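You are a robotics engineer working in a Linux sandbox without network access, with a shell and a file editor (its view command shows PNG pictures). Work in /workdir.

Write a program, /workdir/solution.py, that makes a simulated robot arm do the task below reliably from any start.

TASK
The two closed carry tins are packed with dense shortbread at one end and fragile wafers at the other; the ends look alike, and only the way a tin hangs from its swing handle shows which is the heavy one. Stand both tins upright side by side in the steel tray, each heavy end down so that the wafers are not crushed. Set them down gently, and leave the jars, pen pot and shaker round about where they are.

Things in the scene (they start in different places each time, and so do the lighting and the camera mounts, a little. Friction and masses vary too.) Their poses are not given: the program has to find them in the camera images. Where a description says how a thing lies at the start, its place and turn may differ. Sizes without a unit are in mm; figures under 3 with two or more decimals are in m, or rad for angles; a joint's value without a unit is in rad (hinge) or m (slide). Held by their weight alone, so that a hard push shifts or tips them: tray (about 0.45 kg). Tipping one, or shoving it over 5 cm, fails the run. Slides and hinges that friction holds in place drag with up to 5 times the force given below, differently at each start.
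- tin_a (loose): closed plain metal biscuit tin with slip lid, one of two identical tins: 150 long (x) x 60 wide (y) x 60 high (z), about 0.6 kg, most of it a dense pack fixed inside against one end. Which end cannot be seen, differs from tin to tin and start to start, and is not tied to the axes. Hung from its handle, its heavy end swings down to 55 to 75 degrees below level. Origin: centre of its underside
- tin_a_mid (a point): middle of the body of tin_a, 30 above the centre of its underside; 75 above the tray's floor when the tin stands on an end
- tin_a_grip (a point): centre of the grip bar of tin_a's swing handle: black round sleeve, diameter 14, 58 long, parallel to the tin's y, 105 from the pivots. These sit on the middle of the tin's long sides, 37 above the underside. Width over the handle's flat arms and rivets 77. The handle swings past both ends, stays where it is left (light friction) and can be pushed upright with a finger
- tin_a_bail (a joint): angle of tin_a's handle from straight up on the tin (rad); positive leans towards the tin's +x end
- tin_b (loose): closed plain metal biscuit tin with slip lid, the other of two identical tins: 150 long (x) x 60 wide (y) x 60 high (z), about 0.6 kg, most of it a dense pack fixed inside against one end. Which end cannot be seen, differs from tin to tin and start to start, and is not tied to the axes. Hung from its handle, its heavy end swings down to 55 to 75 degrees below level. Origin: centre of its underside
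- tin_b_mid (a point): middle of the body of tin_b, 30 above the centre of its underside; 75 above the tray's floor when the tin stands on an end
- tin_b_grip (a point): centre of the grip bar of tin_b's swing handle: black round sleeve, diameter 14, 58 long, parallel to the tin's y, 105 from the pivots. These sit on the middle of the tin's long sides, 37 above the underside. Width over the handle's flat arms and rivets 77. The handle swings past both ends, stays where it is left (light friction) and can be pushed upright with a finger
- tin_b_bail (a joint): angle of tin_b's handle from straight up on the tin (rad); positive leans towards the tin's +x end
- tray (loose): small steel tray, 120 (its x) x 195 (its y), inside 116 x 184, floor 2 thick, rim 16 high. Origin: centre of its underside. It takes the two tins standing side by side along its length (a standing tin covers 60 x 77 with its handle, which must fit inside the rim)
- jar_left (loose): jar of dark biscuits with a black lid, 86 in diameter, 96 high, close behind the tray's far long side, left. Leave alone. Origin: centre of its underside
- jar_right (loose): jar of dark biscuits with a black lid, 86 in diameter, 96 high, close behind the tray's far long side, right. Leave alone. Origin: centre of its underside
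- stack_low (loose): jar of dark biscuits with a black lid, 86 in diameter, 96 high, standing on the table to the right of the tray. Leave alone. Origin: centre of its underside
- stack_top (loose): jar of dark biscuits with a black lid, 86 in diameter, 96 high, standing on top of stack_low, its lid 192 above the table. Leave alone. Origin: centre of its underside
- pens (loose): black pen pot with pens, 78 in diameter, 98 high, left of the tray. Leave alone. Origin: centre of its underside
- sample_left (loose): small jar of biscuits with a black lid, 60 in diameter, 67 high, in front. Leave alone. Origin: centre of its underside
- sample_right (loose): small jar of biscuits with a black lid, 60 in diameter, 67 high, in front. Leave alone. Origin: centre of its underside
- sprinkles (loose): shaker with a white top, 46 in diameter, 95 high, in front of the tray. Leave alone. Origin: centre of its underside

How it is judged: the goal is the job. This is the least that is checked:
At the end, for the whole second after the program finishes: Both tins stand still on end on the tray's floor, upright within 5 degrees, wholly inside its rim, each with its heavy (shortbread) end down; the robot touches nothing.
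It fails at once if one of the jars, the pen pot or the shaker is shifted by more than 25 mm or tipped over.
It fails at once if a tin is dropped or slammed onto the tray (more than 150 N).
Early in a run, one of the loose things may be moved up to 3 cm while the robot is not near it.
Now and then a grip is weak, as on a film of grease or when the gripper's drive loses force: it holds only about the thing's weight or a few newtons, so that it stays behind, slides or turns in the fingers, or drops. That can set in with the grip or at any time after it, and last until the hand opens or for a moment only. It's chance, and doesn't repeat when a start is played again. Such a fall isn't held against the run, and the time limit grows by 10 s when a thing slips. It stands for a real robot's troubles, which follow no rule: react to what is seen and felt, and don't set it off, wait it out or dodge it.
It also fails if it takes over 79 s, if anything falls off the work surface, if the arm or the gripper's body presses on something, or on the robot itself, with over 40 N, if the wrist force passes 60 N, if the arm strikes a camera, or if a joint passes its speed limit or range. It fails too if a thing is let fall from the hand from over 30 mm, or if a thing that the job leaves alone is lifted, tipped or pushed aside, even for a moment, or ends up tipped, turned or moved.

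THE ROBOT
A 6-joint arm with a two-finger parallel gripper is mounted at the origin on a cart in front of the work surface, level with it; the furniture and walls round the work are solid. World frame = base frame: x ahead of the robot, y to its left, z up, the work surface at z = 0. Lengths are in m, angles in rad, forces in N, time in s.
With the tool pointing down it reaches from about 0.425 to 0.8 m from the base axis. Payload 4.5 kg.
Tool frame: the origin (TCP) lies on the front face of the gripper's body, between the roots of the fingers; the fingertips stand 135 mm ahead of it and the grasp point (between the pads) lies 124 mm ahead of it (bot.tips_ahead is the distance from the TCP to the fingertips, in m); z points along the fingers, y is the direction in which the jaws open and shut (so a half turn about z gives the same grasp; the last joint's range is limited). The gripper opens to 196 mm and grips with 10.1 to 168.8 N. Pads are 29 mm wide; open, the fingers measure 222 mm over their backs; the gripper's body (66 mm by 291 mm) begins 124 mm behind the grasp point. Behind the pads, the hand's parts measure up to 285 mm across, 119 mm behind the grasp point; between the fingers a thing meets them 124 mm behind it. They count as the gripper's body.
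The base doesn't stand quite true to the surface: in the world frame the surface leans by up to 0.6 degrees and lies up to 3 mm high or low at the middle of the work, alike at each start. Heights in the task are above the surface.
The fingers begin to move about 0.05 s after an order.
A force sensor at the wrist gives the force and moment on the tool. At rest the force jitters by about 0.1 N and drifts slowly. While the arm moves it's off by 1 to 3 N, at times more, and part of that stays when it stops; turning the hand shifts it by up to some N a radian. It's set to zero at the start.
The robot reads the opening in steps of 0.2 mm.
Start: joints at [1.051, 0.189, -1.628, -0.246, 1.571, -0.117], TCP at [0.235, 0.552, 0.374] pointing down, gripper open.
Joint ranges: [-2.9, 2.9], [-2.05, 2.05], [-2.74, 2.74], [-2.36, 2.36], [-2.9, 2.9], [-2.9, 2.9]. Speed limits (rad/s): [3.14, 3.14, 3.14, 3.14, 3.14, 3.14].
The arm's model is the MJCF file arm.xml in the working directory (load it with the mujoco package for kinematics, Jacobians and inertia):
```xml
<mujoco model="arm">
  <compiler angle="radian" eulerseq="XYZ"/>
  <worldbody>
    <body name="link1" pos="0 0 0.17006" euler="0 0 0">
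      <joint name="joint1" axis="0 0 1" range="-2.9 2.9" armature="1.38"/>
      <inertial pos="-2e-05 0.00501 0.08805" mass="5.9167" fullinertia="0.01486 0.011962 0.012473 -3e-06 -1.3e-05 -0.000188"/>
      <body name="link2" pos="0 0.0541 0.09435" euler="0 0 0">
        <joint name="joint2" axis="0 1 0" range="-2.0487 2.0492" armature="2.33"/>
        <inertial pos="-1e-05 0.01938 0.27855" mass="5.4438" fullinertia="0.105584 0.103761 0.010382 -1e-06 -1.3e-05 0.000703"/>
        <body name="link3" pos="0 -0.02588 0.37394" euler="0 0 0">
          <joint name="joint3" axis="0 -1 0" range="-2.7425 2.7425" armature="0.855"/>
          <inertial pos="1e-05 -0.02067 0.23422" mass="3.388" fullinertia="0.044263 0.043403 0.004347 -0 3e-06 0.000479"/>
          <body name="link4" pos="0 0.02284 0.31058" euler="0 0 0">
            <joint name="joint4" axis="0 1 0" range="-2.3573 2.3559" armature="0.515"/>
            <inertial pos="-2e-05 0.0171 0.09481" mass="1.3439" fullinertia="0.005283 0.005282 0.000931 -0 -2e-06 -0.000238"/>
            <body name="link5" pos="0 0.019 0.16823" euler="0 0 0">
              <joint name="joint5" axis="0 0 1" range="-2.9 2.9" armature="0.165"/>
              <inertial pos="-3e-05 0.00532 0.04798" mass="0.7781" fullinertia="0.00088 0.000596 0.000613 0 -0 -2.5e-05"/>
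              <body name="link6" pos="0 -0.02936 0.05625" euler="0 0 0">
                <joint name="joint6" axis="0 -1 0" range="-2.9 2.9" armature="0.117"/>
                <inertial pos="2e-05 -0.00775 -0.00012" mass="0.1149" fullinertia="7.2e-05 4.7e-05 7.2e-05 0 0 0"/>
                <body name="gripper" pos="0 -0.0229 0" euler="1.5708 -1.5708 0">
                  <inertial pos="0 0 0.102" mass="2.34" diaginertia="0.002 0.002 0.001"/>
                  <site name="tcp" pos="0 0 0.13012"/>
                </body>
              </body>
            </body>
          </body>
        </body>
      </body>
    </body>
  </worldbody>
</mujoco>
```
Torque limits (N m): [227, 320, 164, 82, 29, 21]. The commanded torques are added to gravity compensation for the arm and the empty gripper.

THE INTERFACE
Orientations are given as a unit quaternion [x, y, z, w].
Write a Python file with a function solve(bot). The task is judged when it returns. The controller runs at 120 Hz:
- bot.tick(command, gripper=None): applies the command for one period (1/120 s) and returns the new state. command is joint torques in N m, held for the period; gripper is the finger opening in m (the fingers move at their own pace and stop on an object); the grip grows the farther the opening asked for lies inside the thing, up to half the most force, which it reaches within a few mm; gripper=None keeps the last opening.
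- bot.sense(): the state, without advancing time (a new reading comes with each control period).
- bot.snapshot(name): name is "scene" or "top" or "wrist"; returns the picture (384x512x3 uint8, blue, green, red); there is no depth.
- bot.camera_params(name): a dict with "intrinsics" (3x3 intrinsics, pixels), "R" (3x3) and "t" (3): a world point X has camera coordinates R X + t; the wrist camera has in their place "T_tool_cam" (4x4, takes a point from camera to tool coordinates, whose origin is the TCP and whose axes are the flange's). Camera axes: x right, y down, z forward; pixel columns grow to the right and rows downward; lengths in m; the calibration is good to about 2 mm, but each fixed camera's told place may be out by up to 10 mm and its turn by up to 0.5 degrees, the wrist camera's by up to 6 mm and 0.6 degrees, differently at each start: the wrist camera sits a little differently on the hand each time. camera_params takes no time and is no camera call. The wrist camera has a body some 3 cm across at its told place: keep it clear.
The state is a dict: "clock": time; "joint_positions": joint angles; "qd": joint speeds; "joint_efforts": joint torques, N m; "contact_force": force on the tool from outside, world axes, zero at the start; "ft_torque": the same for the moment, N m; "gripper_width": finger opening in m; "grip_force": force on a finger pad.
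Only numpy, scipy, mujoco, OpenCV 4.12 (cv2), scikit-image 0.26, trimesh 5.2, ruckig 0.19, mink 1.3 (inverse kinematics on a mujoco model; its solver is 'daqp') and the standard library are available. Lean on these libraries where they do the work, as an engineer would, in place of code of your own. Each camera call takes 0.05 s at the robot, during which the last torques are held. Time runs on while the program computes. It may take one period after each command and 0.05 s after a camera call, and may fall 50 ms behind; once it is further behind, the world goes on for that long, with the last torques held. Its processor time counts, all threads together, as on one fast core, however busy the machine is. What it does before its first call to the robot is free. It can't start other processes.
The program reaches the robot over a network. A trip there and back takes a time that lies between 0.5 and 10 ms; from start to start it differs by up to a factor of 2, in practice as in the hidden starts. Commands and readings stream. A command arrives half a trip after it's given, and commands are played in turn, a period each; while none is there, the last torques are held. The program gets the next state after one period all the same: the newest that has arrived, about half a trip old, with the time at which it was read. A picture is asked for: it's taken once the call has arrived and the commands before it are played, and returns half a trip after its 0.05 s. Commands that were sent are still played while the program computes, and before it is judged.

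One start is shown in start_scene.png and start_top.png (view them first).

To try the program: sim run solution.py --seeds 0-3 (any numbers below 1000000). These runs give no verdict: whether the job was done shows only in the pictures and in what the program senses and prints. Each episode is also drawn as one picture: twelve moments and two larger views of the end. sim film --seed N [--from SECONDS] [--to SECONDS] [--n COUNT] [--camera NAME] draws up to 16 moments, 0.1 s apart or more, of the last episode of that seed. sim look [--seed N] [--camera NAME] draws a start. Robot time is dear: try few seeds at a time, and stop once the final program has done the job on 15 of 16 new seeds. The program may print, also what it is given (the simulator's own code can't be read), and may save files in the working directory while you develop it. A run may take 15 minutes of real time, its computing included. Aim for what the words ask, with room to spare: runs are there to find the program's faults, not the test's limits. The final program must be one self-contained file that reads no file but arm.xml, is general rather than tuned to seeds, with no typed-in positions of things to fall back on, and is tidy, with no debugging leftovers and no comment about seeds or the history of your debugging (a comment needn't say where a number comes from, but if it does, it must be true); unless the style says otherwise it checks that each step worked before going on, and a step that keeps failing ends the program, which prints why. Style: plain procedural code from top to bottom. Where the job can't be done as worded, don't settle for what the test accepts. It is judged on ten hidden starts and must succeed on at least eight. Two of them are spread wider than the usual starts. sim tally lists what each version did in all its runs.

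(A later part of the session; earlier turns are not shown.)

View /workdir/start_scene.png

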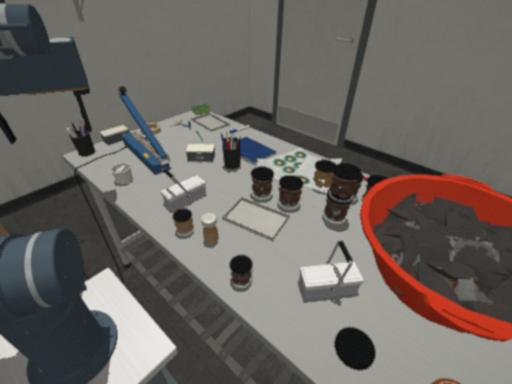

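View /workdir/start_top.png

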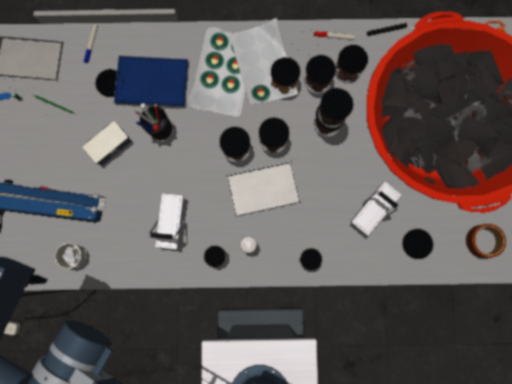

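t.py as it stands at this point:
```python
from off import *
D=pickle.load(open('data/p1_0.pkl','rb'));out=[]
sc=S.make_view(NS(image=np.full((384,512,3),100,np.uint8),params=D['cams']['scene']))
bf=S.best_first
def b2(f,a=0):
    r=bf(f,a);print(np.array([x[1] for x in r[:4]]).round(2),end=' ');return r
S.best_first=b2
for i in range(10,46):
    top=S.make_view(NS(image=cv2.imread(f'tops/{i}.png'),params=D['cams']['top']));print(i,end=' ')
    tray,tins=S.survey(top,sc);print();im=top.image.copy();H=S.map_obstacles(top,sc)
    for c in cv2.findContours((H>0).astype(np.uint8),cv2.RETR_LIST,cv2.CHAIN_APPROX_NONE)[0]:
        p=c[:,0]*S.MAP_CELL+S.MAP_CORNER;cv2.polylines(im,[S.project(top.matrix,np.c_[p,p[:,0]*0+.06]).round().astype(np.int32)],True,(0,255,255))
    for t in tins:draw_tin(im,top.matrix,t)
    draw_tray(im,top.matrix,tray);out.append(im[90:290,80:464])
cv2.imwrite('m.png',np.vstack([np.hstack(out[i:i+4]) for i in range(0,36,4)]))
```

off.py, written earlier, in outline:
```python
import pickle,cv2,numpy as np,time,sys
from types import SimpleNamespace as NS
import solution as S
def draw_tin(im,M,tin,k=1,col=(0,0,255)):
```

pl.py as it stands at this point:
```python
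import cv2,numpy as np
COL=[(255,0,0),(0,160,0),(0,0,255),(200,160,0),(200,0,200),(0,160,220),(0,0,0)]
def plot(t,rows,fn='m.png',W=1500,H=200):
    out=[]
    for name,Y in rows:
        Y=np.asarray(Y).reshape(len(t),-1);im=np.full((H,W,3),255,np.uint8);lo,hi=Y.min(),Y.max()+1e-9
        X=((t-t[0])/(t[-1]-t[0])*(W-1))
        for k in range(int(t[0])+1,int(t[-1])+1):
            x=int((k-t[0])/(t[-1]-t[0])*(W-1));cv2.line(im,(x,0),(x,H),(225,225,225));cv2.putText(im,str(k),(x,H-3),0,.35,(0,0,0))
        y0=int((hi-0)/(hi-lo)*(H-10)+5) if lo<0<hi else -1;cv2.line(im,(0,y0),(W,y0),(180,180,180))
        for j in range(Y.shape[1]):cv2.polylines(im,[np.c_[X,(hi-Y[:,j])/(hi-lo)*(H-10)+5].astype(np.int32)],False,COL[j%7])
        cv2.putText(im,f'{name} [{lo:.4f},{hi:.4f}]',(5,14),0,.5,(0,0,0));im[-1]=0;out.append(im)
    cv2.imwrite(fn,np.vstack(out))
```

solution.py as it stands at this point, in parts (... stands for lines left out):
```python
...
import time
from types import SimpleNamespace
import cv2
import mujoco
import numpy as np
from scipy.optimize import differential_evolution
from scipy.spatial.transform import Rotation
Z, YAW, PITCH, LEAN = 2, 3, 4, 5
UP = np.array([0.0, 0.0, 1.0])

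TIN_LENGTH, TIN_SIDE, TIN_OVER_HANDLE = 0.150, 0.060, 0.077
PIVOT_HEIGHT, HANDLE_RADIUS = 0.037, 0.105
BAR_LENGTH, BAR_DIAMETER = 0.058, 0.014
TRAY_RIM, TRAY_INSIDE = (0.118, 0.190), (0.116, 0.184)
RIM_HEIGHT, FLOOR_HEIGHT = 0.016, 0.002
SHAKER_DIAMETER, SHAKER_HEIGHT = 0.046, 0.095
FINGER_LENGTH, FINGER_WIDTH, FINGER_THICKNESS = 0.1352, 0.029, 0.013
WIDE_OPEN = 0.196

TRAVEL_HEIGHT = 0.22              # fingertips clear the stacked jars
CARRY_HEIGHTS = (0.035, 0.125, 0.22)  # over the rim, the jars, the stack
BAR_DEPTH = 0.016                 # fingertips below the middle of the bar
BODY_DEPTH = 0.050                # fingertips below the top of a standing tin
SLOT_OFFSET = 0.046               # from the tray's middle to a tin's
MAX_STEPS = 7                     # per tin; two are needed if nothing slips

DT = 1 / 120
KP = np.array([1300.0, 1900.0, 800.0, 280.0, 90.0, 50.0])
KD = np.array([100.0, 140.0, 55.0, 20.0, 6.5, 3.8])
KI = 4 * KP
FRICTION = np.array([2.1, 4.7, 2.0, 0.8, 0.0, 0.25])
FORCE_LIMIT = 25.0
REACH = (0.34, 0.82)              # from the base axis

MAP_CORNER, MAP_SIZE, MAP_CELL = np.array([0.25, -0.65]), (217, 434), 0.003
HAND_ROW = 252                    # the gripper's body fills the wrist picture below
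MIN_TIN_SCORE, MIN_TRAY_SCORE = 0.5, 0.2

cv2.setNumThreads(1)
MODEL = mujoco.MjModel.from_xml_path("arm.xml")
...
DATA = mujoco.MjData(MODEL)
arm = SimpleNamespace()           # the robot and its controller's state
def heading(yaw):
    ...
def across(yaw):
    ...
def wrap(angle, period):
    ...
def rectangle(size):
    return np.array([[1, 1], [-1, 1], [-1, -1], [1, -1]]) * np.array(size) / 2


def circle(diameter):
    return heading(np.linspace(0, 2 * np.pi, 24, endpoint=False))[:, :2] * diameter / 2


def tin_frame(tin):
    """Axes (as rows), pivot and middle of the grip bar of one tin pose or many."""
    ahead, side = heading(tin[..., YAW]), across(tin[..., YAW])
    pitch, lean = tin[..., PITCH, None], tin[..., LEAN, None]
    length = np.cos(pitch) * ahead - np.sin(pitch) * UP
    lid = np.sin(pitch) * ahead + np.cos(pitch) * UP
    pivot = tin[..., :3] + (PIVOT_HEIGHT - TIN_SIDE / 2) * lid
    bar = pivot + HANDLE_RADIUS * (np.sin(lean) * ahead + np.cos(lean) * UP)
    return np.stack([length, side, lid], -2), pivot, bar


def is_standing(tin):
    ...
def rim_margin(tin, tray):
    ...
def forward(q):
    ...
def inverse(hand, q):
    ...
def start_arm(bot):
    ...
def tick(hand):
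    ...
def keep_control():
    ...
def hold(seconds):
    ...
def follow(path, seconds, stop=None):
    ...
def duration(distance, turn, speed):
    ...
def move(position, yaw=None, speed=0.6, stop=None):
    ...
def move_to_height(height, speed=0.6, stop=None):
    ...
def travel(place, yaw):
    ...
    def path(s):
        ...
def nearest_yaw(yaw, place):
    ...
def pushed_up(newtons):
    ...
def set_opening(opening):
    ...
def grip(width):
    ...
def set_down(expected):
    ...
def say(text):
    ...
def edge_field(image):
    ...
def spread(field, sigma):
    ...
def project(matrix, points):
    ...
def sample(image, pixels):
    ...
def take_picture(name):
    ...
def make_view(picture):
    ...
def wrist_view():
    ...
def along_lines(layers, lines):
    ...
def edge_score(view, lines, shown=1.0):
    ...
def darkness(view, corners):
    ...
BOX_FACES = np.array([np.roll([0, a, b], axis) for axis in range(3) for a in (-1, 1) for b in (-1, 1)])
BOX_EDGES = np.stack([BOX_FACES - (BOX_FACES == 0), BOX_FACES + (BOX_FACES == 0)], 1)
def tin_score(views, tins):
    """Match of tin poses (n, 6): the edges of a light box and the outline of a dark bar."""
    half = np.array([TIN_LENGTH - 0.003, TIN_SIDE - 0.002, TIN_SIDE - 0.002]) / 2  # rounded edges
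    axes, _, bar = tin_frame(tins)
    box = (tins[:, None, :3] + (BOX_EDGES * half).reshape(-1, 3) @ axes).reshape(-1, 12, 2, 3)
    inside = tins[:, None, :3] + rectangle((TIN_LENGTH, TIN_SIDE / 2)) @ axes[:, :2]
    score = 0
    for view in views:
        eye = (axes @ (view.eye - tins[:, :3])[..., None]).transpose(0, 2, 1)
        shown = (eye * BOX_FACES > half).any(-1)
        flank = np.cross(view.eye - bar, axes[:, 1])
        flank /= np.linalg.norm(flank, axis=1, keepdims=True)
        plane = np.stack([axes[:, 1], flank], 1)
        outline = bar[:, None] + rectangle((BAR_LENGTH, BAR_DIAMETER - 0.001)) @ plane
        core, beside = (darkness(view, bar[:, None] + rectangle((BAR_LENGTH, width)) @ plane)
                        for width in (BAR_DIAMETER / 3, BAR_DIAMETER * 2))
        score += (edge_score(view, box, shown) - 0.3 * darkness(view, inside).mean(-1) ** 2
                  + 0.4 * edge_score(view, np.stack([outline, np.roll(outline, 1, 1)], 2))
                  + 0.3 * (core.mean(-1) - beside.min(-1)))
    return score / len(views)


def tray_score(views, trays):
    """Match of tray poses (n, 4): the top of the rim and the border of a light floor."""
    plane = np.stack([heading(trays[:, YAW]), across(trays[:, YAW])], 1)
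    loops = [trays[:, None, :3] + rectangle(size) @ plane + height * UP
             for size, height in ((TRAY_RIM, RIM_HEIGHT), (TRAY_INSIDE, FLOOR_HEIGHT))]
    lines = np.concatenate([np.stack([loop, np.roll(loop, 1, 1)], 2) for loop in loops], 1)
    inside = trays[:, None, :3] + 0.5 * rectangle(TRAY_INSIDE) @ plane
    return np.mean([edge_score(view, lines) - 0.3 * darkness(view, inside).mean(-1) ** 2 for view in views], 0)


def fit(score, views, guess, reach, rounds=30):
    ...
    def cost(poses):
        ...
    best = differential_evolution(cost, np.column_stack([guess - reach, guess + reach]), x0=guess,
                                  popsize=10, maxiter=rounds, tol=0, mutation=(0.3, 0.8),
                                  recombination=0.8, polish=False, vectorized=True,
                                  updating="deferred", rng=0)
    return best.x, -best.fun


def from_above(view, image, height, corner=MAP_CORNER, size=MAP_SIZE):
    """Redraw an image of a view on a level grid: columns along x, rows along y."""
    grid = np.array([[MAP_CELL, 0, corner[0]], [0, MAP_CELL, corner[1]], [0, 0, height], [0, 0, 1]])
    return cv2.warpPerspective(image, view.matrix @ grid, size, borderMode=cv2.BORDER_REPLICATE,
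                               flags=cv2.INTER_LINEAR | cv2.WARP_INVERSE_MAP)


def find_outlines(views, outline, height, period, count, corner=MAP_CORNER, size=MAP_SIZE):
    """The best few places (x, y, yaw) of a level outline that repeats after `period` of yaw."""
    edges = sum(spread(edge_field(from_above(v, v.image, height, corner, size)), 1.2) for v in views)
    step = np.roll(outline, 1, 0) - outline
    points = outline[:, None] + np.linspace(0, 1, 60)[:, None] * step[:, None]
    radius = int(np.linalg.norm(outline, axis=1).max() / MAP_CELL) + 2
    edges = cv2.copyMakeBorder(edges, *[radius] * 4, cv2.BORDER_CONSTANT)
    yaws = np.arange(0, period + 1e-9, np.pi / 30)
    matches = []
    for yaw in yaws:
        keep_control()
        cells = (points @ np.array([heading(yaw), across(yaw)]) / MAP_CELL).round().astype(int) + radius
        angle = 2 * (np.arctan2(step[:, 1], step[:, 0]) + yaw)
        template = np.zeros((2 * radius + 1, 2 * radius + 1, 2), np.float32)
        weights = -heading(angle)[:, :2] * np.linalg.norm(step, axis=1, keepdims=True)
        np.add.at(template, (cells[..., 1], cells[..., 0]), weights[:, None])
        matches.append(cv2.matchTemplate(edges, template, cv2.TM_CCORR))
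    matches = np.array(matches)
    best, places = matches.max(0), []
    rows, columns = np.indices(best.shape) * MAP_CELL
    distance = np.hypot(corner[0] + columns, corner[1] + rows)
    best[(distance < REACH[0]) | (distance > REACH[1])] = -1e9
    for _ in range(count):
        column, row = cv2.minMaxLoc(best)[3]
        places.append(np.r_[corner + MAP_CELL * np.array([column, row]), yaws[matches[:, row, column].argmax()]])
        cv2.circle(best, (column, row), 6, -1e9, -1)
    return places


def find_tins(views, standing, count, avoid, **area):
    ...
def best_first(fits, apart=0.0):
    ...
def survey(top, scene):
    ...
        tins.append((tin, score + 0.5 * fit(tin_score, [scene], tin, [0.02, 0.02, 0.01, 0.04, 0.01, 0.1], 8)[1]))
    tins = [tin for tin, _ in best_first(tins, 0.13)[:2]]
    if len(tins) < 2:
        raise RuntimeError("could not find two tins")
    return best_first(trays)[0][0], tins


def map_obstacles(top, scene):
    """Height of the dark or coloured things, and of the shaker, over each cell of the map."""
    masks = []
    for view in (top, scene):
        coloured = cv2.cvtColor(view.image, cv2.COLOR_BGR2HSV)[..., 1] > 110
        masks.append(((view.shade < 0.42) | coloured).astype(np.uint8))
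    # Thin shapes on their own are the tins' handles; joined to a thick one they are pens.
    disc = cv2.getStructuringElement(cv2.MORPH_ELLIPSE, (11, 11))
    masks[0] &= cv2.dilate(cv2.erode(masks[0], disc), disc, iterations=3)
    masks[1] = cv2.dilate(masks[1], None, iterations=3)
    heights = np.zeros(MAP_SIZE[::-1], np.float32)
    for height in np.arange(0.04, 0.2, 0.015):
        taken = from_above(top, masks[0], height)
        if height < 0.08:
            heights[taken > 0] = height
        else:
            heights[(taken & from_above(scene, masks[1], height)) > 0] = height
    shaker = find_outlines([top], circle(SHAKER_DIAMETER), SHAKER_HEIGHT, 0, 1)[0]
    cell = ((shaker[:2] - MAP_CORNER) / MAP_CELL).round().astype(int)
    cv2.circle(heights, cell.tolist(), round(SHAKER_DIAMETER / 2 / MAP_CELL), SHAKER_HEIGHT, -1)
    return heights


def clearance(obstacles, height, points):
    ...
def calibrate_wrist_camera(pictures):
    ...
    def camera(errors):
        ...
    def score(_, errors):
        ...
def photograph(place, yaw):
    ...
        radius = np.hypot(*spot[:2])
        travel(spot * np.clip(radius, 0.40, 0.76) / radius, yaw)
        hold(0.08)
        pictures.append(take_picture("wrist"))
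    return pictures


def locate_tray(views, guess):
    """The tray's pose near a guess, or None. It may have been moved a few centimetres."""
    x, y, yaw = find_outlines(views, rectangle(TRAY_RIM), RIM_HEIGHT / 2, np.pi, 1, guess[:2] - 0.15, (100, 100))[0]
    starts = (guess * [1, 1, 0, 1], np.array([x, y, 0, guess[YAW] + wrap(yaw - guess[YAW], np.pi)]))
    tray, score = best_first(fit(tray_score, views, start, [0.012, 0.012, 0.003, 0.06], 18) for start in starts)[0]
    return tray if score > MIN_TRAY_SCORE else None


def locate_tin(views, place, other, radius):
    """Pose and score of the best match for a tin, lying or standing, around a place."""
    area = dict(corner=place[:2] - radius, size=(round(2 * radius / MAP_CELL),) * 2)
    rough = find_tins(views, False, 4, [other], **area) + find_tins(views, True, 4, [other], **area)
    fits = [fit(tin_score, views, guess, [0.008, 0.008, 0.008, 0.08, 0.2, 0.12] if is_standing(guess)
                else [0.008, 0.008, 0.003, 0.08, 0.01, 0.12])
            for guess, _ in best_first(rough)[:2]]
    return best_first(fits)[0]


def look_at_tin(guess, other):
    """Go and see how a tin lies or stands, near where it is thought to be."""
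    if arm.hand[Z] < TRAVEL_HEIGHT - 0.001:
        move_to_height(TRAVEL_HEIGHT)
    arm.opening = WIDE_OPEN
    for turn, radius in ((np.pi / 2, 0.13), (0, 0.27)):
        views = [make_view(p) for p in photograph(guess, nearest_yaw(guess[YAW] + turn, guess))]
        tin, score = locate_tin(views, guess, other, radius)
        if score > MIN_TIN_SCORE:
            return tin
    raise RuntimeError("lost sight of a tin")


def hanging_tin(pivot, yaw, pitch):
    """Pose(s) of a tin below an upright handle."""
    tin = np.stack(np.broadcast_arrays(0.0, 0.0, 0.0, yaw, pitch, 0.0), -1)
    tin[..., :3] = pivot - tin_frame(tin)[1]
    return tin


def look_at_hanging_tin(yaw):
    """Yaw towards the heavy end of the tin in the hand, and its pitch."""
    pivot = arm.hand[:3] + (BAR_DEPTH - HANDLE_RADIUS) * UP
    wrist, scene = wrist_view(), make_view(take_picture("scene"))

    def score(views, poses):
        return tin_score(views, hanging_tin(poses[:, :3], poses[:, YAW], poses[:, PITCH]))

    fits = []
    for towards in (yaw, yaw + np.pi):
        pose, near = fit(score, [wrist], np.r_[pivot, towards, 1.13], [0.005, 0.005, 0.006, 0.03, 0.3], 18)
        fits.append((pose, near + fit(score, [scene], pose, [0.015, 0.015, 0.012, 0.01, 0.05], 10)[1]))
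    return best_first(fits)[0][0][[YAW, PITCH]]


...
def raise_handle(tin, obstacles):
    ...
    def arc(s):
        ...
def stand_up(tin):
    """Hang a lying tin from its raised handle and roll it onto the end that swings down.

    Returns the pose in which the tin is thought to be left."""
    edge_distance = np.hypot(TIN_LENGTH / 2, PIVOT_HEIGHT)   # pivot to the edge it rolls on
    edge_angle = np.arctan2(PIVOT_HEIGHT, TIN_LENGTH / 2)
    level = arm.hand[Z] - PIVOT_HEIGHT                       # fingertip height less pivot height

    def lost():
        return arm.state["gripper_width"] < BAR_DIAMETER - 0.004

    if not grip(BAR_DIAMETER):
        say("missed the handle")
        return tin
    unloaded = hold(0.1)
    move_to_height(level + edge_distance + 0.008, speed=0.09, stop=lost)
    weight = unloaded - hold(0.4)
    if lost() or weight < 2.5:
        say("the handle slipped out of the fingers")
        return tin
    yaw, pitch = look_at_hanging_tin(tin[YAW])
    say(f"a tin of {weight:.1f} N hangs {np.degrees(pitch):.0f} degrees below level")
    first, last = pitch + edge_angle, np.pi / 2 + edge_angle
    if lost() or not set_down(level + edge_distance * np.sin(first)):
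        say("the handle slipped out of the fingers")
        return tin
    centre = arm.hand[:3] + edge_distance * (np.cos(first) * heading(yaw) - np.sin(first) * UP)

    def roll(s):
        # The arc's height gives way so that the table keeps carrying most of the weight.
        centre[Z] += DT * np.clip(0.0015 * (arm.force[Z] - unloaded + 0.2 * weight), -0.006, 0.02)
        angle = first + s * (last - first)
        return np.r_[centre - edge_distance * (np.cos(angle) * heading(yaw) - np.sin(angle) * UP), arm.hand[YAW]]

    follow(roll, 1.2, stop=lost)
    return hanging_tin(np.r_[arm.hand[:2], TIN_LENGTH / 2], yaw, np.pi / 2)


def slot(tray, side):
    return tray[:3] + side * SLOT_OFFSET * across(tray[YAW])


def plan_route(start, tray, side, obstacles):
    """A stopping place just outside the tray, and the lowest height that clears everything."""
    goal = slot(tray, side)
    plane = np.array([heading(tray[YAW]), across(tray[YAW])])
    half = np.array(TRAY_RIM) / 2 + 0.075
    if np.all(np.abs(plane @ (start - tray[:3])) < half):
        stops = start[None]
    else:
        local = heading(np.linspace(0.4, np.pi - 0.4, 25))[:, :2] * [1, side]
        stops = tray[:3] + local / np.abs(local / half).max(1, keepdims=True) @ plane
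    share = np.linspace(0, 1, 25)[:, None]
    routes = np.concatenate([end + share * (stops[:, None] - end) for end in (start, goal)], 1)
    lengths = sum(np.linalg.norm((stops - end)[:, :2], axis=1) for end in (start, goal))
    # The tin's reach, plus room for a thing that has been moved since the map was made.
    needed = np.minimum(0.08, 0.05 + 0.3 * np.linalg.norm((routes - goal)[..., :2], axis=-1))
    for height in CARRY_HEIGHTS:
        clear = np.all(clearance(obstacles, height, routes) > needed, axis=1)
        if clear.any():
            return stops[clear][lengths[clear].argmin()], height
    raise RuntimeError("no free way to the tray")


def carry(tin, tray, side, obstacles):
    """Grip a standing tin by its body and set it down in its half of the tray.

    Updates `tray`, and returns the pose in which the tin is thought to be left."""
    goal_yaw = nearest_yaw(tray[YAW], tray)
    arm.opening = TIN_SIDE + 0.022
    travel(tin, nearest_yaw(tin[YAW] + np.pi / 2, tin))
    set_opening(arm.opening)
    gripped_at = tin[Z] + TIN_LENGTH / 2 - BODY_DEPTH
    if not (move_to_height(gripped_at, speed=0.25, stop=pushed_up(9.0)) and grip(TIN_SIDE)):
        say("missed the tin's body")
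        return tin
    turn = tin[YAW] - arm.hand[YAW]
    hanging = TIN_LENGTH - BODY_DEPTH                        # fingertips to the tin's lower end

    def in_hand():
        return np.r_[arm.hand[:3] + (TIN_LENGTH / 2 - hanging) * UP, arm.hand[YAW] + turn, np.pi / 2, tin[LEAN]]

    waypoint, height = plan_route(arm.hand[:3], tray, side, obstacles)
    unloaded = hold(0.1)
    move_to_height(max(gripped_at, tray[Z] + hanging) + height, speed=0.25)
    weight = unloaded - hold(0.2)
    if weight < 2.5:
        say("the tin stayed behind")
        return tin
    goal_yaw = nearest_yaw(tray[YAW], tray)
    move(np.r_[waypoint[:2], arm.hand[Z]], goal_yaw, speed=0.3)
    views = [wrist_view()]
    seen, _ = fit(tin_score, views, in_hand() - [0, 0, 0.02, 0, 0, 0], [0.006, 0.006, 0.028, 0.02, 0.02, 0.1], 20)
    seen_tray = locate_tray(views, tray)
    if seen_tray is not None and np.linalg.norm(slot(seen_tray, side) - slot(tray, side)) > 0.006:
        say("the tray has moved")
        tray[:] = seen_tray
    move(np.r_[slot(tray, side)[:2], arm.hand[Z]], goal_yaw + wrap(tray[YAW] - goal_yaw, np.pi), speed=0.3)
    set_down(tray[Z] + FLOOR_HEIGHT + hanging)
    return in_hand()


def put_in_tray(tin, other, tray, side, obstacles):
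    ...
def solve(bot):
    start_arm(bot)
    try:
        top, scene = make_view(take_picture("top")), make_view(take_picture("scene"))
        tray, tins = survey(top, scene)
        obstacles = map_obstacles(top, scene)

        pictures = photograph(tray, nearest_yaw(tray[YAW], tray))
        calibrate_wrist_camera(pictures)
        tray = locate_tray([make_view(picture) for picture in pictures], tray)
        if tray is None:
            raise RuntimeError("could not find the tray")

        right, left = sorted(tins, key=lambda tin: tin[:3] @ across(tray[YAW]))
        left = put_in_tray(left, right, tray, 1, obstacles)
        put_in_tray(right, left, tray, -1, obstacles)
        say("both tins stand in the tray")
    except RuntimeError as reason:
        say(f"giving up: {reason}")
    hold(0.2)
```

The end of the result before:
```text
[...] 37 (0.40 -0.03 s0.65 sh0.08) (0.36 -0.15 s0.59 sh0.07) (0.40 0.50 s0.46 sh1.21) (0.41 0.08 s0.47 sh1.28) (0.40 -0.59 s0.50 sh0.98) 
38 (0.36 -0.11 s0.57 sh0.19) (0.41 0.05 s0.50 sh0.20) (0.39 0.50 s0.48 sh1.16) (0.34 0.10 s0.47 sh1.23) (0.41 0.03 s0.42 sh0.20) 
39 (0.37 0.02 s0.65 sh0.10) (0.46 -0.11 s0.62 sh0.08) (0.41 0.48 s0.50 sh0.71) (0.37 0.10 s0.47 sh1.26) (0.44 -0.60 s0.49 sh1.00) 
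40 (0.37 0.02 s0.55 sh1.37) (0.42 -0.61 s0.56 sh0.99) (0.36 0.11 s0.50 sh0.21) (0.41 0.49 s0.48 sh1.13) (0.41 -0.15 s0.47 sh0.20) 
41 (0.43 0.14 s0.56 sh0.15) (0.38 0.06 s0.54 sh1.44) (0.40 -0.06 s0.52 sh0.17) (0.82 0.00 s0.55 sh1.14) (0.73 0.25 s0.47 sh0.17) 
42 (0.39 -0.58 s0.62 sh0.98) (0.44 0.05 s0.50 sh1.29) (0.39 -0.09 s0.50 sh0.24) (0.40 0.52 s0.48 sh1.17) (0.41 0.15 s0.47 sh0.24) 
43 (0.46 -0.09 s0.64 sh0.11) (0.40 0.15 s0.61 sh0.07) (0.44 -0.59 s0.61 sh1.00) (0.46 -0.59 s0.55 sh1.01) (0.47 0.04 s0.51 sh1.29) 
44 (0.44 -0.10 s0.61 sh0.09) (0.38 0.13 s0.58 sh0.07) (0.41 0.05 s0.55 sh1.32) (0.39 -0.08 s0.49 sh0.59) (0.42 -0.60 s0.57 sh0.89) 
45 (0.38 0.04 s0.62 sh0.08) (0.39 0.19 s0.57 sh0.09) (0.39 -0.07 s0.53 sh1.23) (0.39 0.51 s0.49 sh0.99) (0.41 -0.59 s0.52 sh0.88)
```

```bash
cd /workdir; python - <<'E'
s=open('solution.py').read()
a=s.index("    shaker = find_outlines");b=s.index("    return heights")
s=s[:a]+'''    # Lids can be light, by colour or by glare. Spare matches only make the map more cautious.
    for diameter, height, count, whiteness in LIDS:
        lids = np.array([[x, y, height] for x, y, _ in find_outlines([top], circle(diameter), height, 0, 30)])
        rings = lids[:, None] + circle(diameter) @ np.eye(3)[:2]
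        scores = (edge_score(top, loop_lines(rings))
                  + whiteness * np.clip(sample(top.shade, project(top.matrix, lids)), 0.5, 1.3))
        for lid, _ in best_first(zip(lids, scores), diameter)[:count]:
            covered = np.linalg.norm(cell_places(MAP_CORNER, MAP_SIZE) - lid[:2], axis=-1) < diameter / 2
            heights[covered] = np.maximum(heights[covered], height)
'''+s[b:]
s=s.replace("SHAKER_DIAMETER, SHAKER_HEIGHT = 0.046, 0.095\n","# Shaker, small jars, large jars: lid diameter, height, matches to keep, weight of brightness.\nLIDS = ((0.046, 0.095, 3, 0.4), (0.060, 0.067, 2, -0.4), (0.086, 0.096, 4, -0.4))\n")
s=s.replace('''    rows, columns = np.indices(best.shape) * MAP_CELL
    distance = np.hypot(corner[0] + columns, corner[1] + rows)
''','''    distance = np.linalg.norm(cell_places(corner, size), axis=-1)
''')
s=s.replace('''def from_above(''','''def cell_places(corner, size):
    return corner + MAP_CELL * np.dstack(np.meshgrid(np.arange(size[0]), np.arange(size[1])))


def from_above(''')
s=s.replace('''def tin_frame(''','''def loop_lines(corners):
    """The sides (n, m, 2, 3) of polygons (n, m, 3)."""
    return np.stack([corners, np.roll(corners, 1, 1)], 2)


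def tin_frame(''')
s=s.replace("np.stack([outline, np.roll(outline, 1, 1)], 2)","loop_lines(outline)").replace("np.stack([loop, np.roll(loop, 1, 1)], 2)","loop_lines(loop)")
s=s.replace("REACH = (0.34, 0.82)","REACH = (0.30, 0.82)").replace("Height of the dark or coloured things, and of the shaker, over each cell of the map.","Height of the things to leave alone (dark, coloured or round) over each cell of the map.")
s=s.replace("edge_distance + 0.008","edge_distance + 0.010")
open('solution.py','w').write(s)
E
cat > hooks.py <<'E'

# ---- development hooks (appended to a copy of the program)
import pickle as _pk, os as _os
_L=[];_P=[];_C=[]
np.set_printoptions(precision=4,suppress=True,linewidth=170)
_tick=tick
def tick(hand):
    _tick(hand);s=arm.state
    _L.append(np.r_[s['clock'],hand,arm.q,s['joint_positions'],s['contact_force'],s['ft_torque'],s['gripper_width'],s['grip_force']])
_mv=make_view
def make_view(p):
    v=_mv(p);v.id=len(_P);_P.append(dict(vars(p),t=arm.state['clock'],cam=arm.camera.copy()));return v
def _wrap(name,show):
    f=globals()[name]
    def g(*a,**k):
        t=arm.state['clock'];A=[x.copy() for x in a if isinstance(x,np.ndarray) and x.size<10];r=f(*a,**k)
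        ids=[v.id for v in a[0]] if a and isinstance(a[0],list) and hasattr(a[0][0],'id') else [len(_P)-2,len(_P)-1]
        _C.append((name,t,ids,A,_pk.loads(_pk.dumps(r)),arm.hand.copy()))
        if show:print('   [%.1f-%.1f]'%(t,arm.state['clock']),name,r,'dz %.4f'%(arm.hand[2]-a[0]) if name=='set_down' else '')
        return r
    globals()[name]=g
for _n in ('locate_tin','locate_tray','look_at_hanging_tin','plan_route','set_down','slide_in_hand'):
    if _n in globals():_wrap(_n,True)
for _n in ('survey','map_obstacles'):_wrap(_n,False)
_solve=solve
def solve(bot):
    try:_solve(bot)
    finally:
        fn='data/r_%s.pkl'%_os.urandom(3).hex();print('LOG',fn)
        _pk.dump(dict(L=np.array(_L),P=_P,C=_C),open(fn,'wb'))
E
cat > run.sh <<'E'
#!/bin/bash
cat solution.py hooks.py $2 > dev.py
sim run dev.py --seeds $1 | tee last.txt | tee -a all.txt
awk '/^seed [0-9]+:/{s=$2;sub(":","",s)} /LOG/{print "mv "$2" data/s"s".pkl"}' last.txt | sh
E
chmod +x run.sh; python t.py >/dev/null; ./run.sh 0
```

View /workdir/m.png

```text
seed 0: stopped at 39.14 s: the force at the wrist passed 60 N (39.14 s, 0.7 s of it while the program computed)
  peaks (forces smoothed over 0.04 s; joint_speed as a share of its limit): {'wrist_N': 60.67, 'joint_speed': 0.64}
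  printed:
       [3.4-3.5] locate_tray [ 0.4962  0.0521 -0.0025 -0.3841] 
       [6.0-6.2] locate_tin (array([ 0.5784,  0.2225,  0.0293,  2.7651,  0.0096, -0.3236]), np.float64(1.2053573573199008)) 
       [10.6-10.9] look_at_hanging_tin [5.9052 1.2812] 
     10.9 s: a tin of 6.2 N hangs 73 degrees below level
       [10.9-12.0] set_down True dz -0.0015
       [15.7-15.9] locate_tin (array([ 0.5932,  0.2164,  0.0737,  2.7674,  1.5897, -0.1355]), np.float64(0.9562048644270913)) 
       [17.9-17.9] plan_route (array([ 0.5753,  0.2034, -0.0025]), 0.22) 
       [21.5-21.6] locate_tray [ 0.4959  0.053  -0.003  -0.3848] 
       [22.4-25.1] set_down True dz 0.0003
       [27.7-28.0] locate_tin (array([0.4955, 0.048 , 0.083 , 1.1864, 1.6004, 0.353 ]), np.float64(0.8259079698959579)) 
       [32.4-32.6] locate_tin (array([0.5154, 0.0986, 0.0748, 4.3207, 1.636 , 0.3756]), np.float64(1.0326727251042374)) 
       [37.3-37.6] locate_tin (array([0.5213, 0.1085, 0.0748, 4.2687, 1.4238, 0.1266]), np.float64(0.830132800856607)) 
     39.1 s: missed the tin's body
    LOG data/r_7247f5.pkl
seed 0 drawn, picture: /workdir/pics/film_4_0.png
1 run
```

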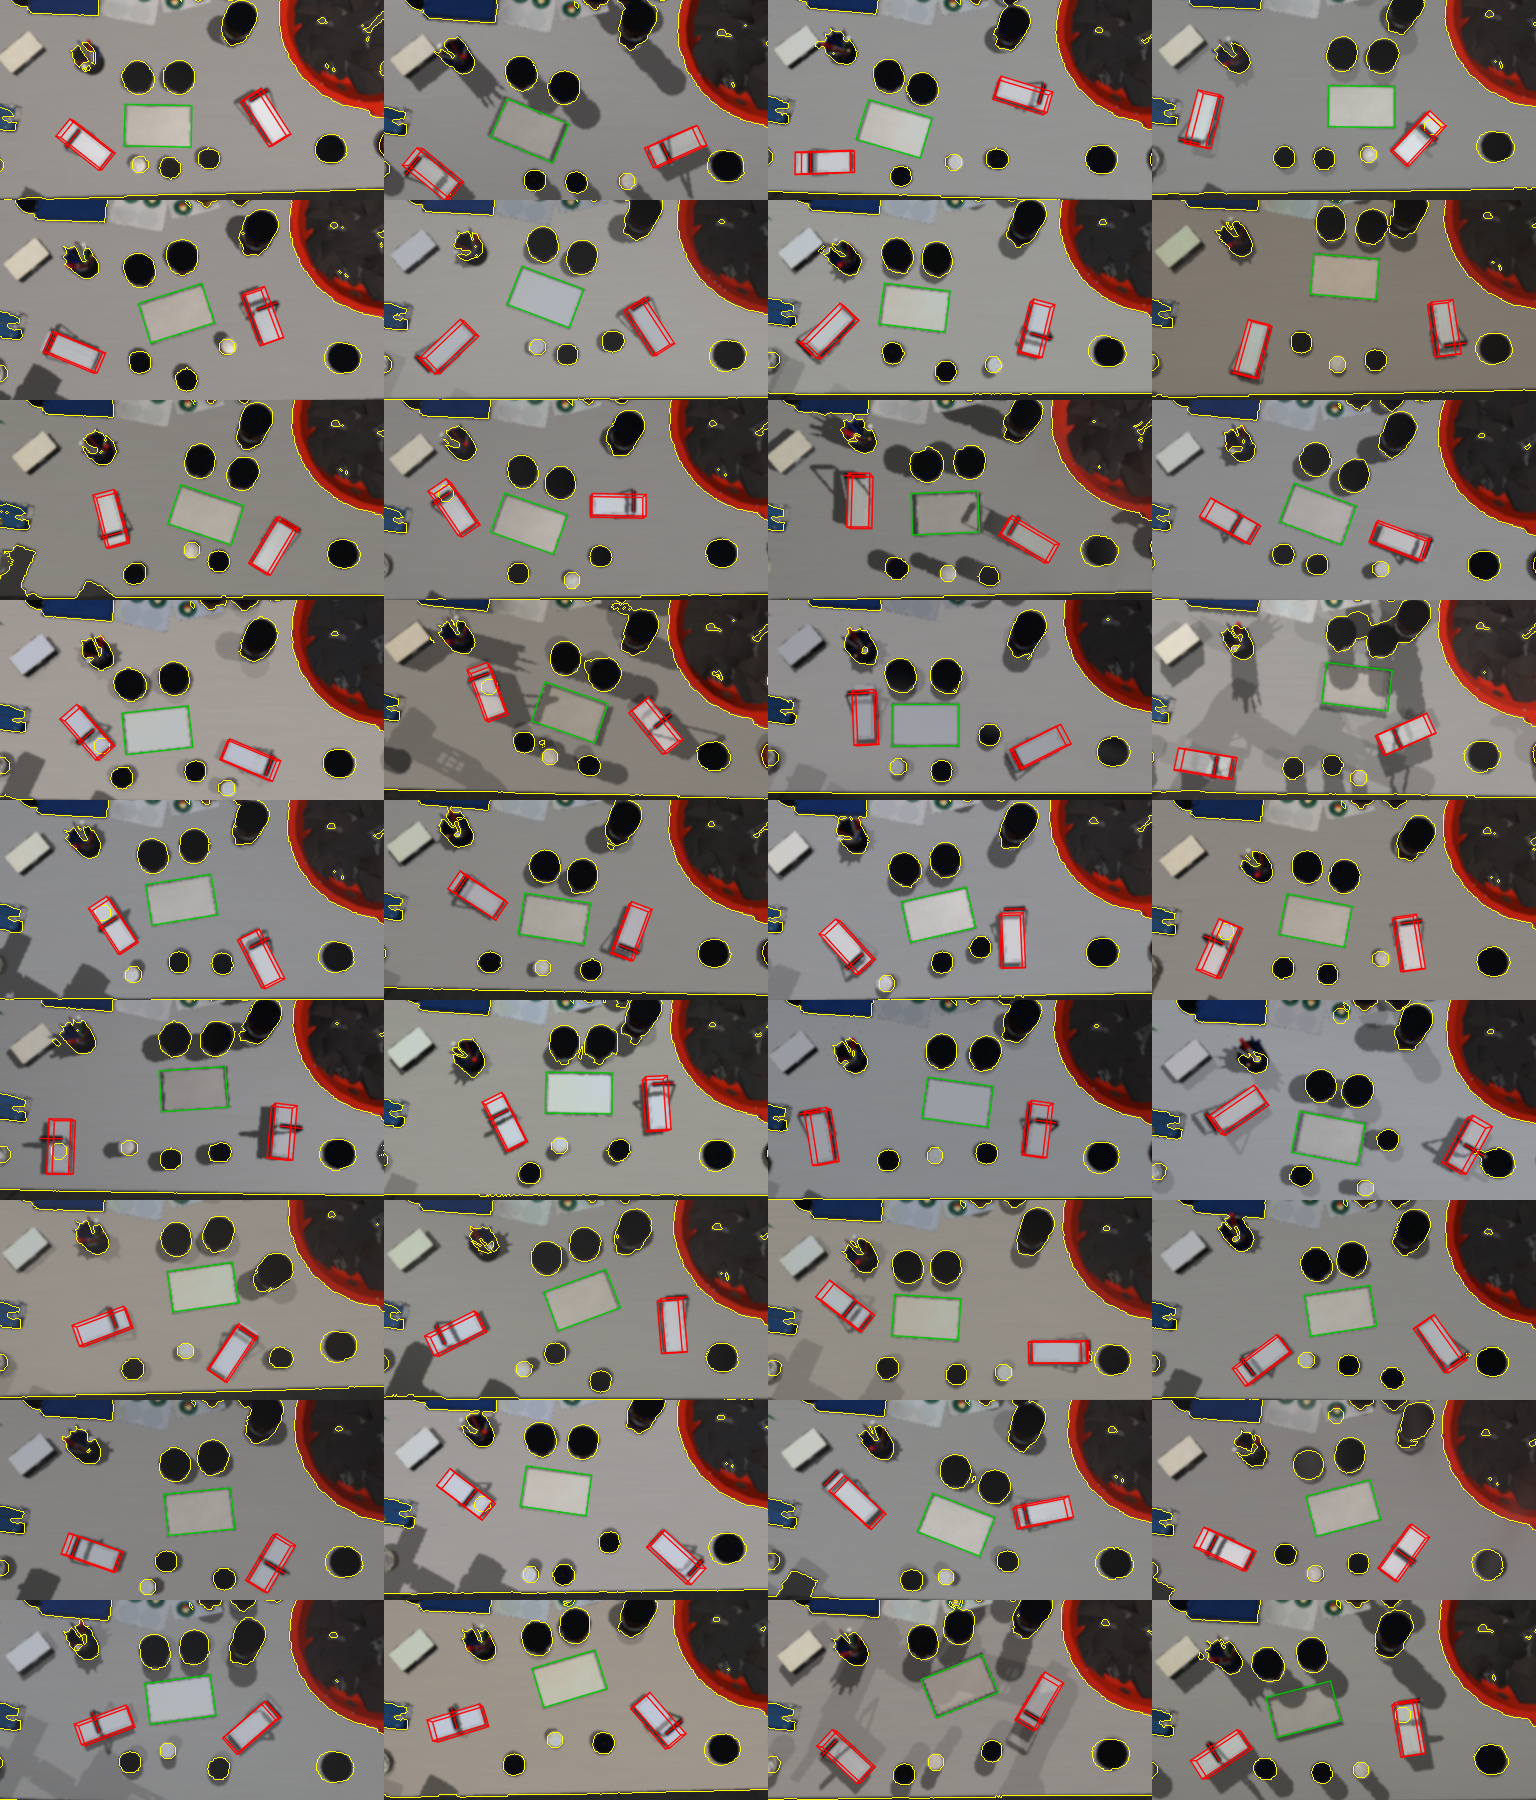

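```bash
cd /workdir; cat > show.py <<'E'
from off import *
from pl import plot
def load(s):
    D=pickle.load(open(f'data/s{s}.pkl','rb'));V=[]
    for p in D['P']:S.arm.camera=p['cam'];V.append(S.make_view(NS(**p)))
    return D,V
def crop(v,c,tins=(),trays=(),h=95,k=2):
    im=cv2.resize(v.image,None,fx=k,fy=k,interpolation=cv2.INTER_CUBIC)
    for t in tins:draw_tin(im,v.matrix,t,k)
    for t in trays:draw_tray(im,v.matrix,t,k)
    return cv2.getRectSubPix(im,(2*h*k,2*h*k),tuple(np.clip(S.project(v.matrix,c[:3]),0,[511,383])*k))
def sheet(out,fn,n=4):
    out=out+[out[0]*0]*(-len(out)%n);cv2.imwrite(fn,np.vstack([np.hstack(out[i:i+n]) for i in range(0,len(out),n)]))
if __name__=='__main__':
    D,V=load(sys.argv[1]);out=[];t0,t1=map(float,sys.argv[2:4]) if len(sys.argv)>2 else (0,999)
    for name,t,ids,A,r,hand in D['C']:
        if not t0<=t<=t1 or r is None:continue
        n=len(out)
        if name=='locate_tin':out+=[crop(V[i],r[0],[r[0]]) for i in ids]
        if name=='locate_tray':out+=[crop(V[i],r,trays=[r]) for i in ids]
        if name=='look_at_hanging_tin':T=S.hanging_tin(hand[:3]+[0,0,S.BAR_DEPTH-.105],*r[:2]);out+=[crop(V[i],T,[T]) for i in ids]
        for o in out[n:]:cv2.putText(o,'%.1f'%t,(3,15),0,.5,(0,255,255))
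    sheet(out,'m.png',4 if len(out)<17 else 5);L=D['L'];L=L[(L[:,0]>t0)&(L[:,0]<t1)]
    E=np.array([S.forward(l[11:17])[0]-S.forward(l[5:11])[0] for l in L])*1000
    plot(L[:,0],[('z',L[:,3]),('err mm',E),('Fxy',L[:,17:19].clip(-15,15)),('Fz',L[:,19].clip(-12,20)),('w',L[:,23]),('grip',L[:,24])],'m2.png',H=170)
E
python show.py 0
```

View /workdir/m.png

View /workdir/m2.png

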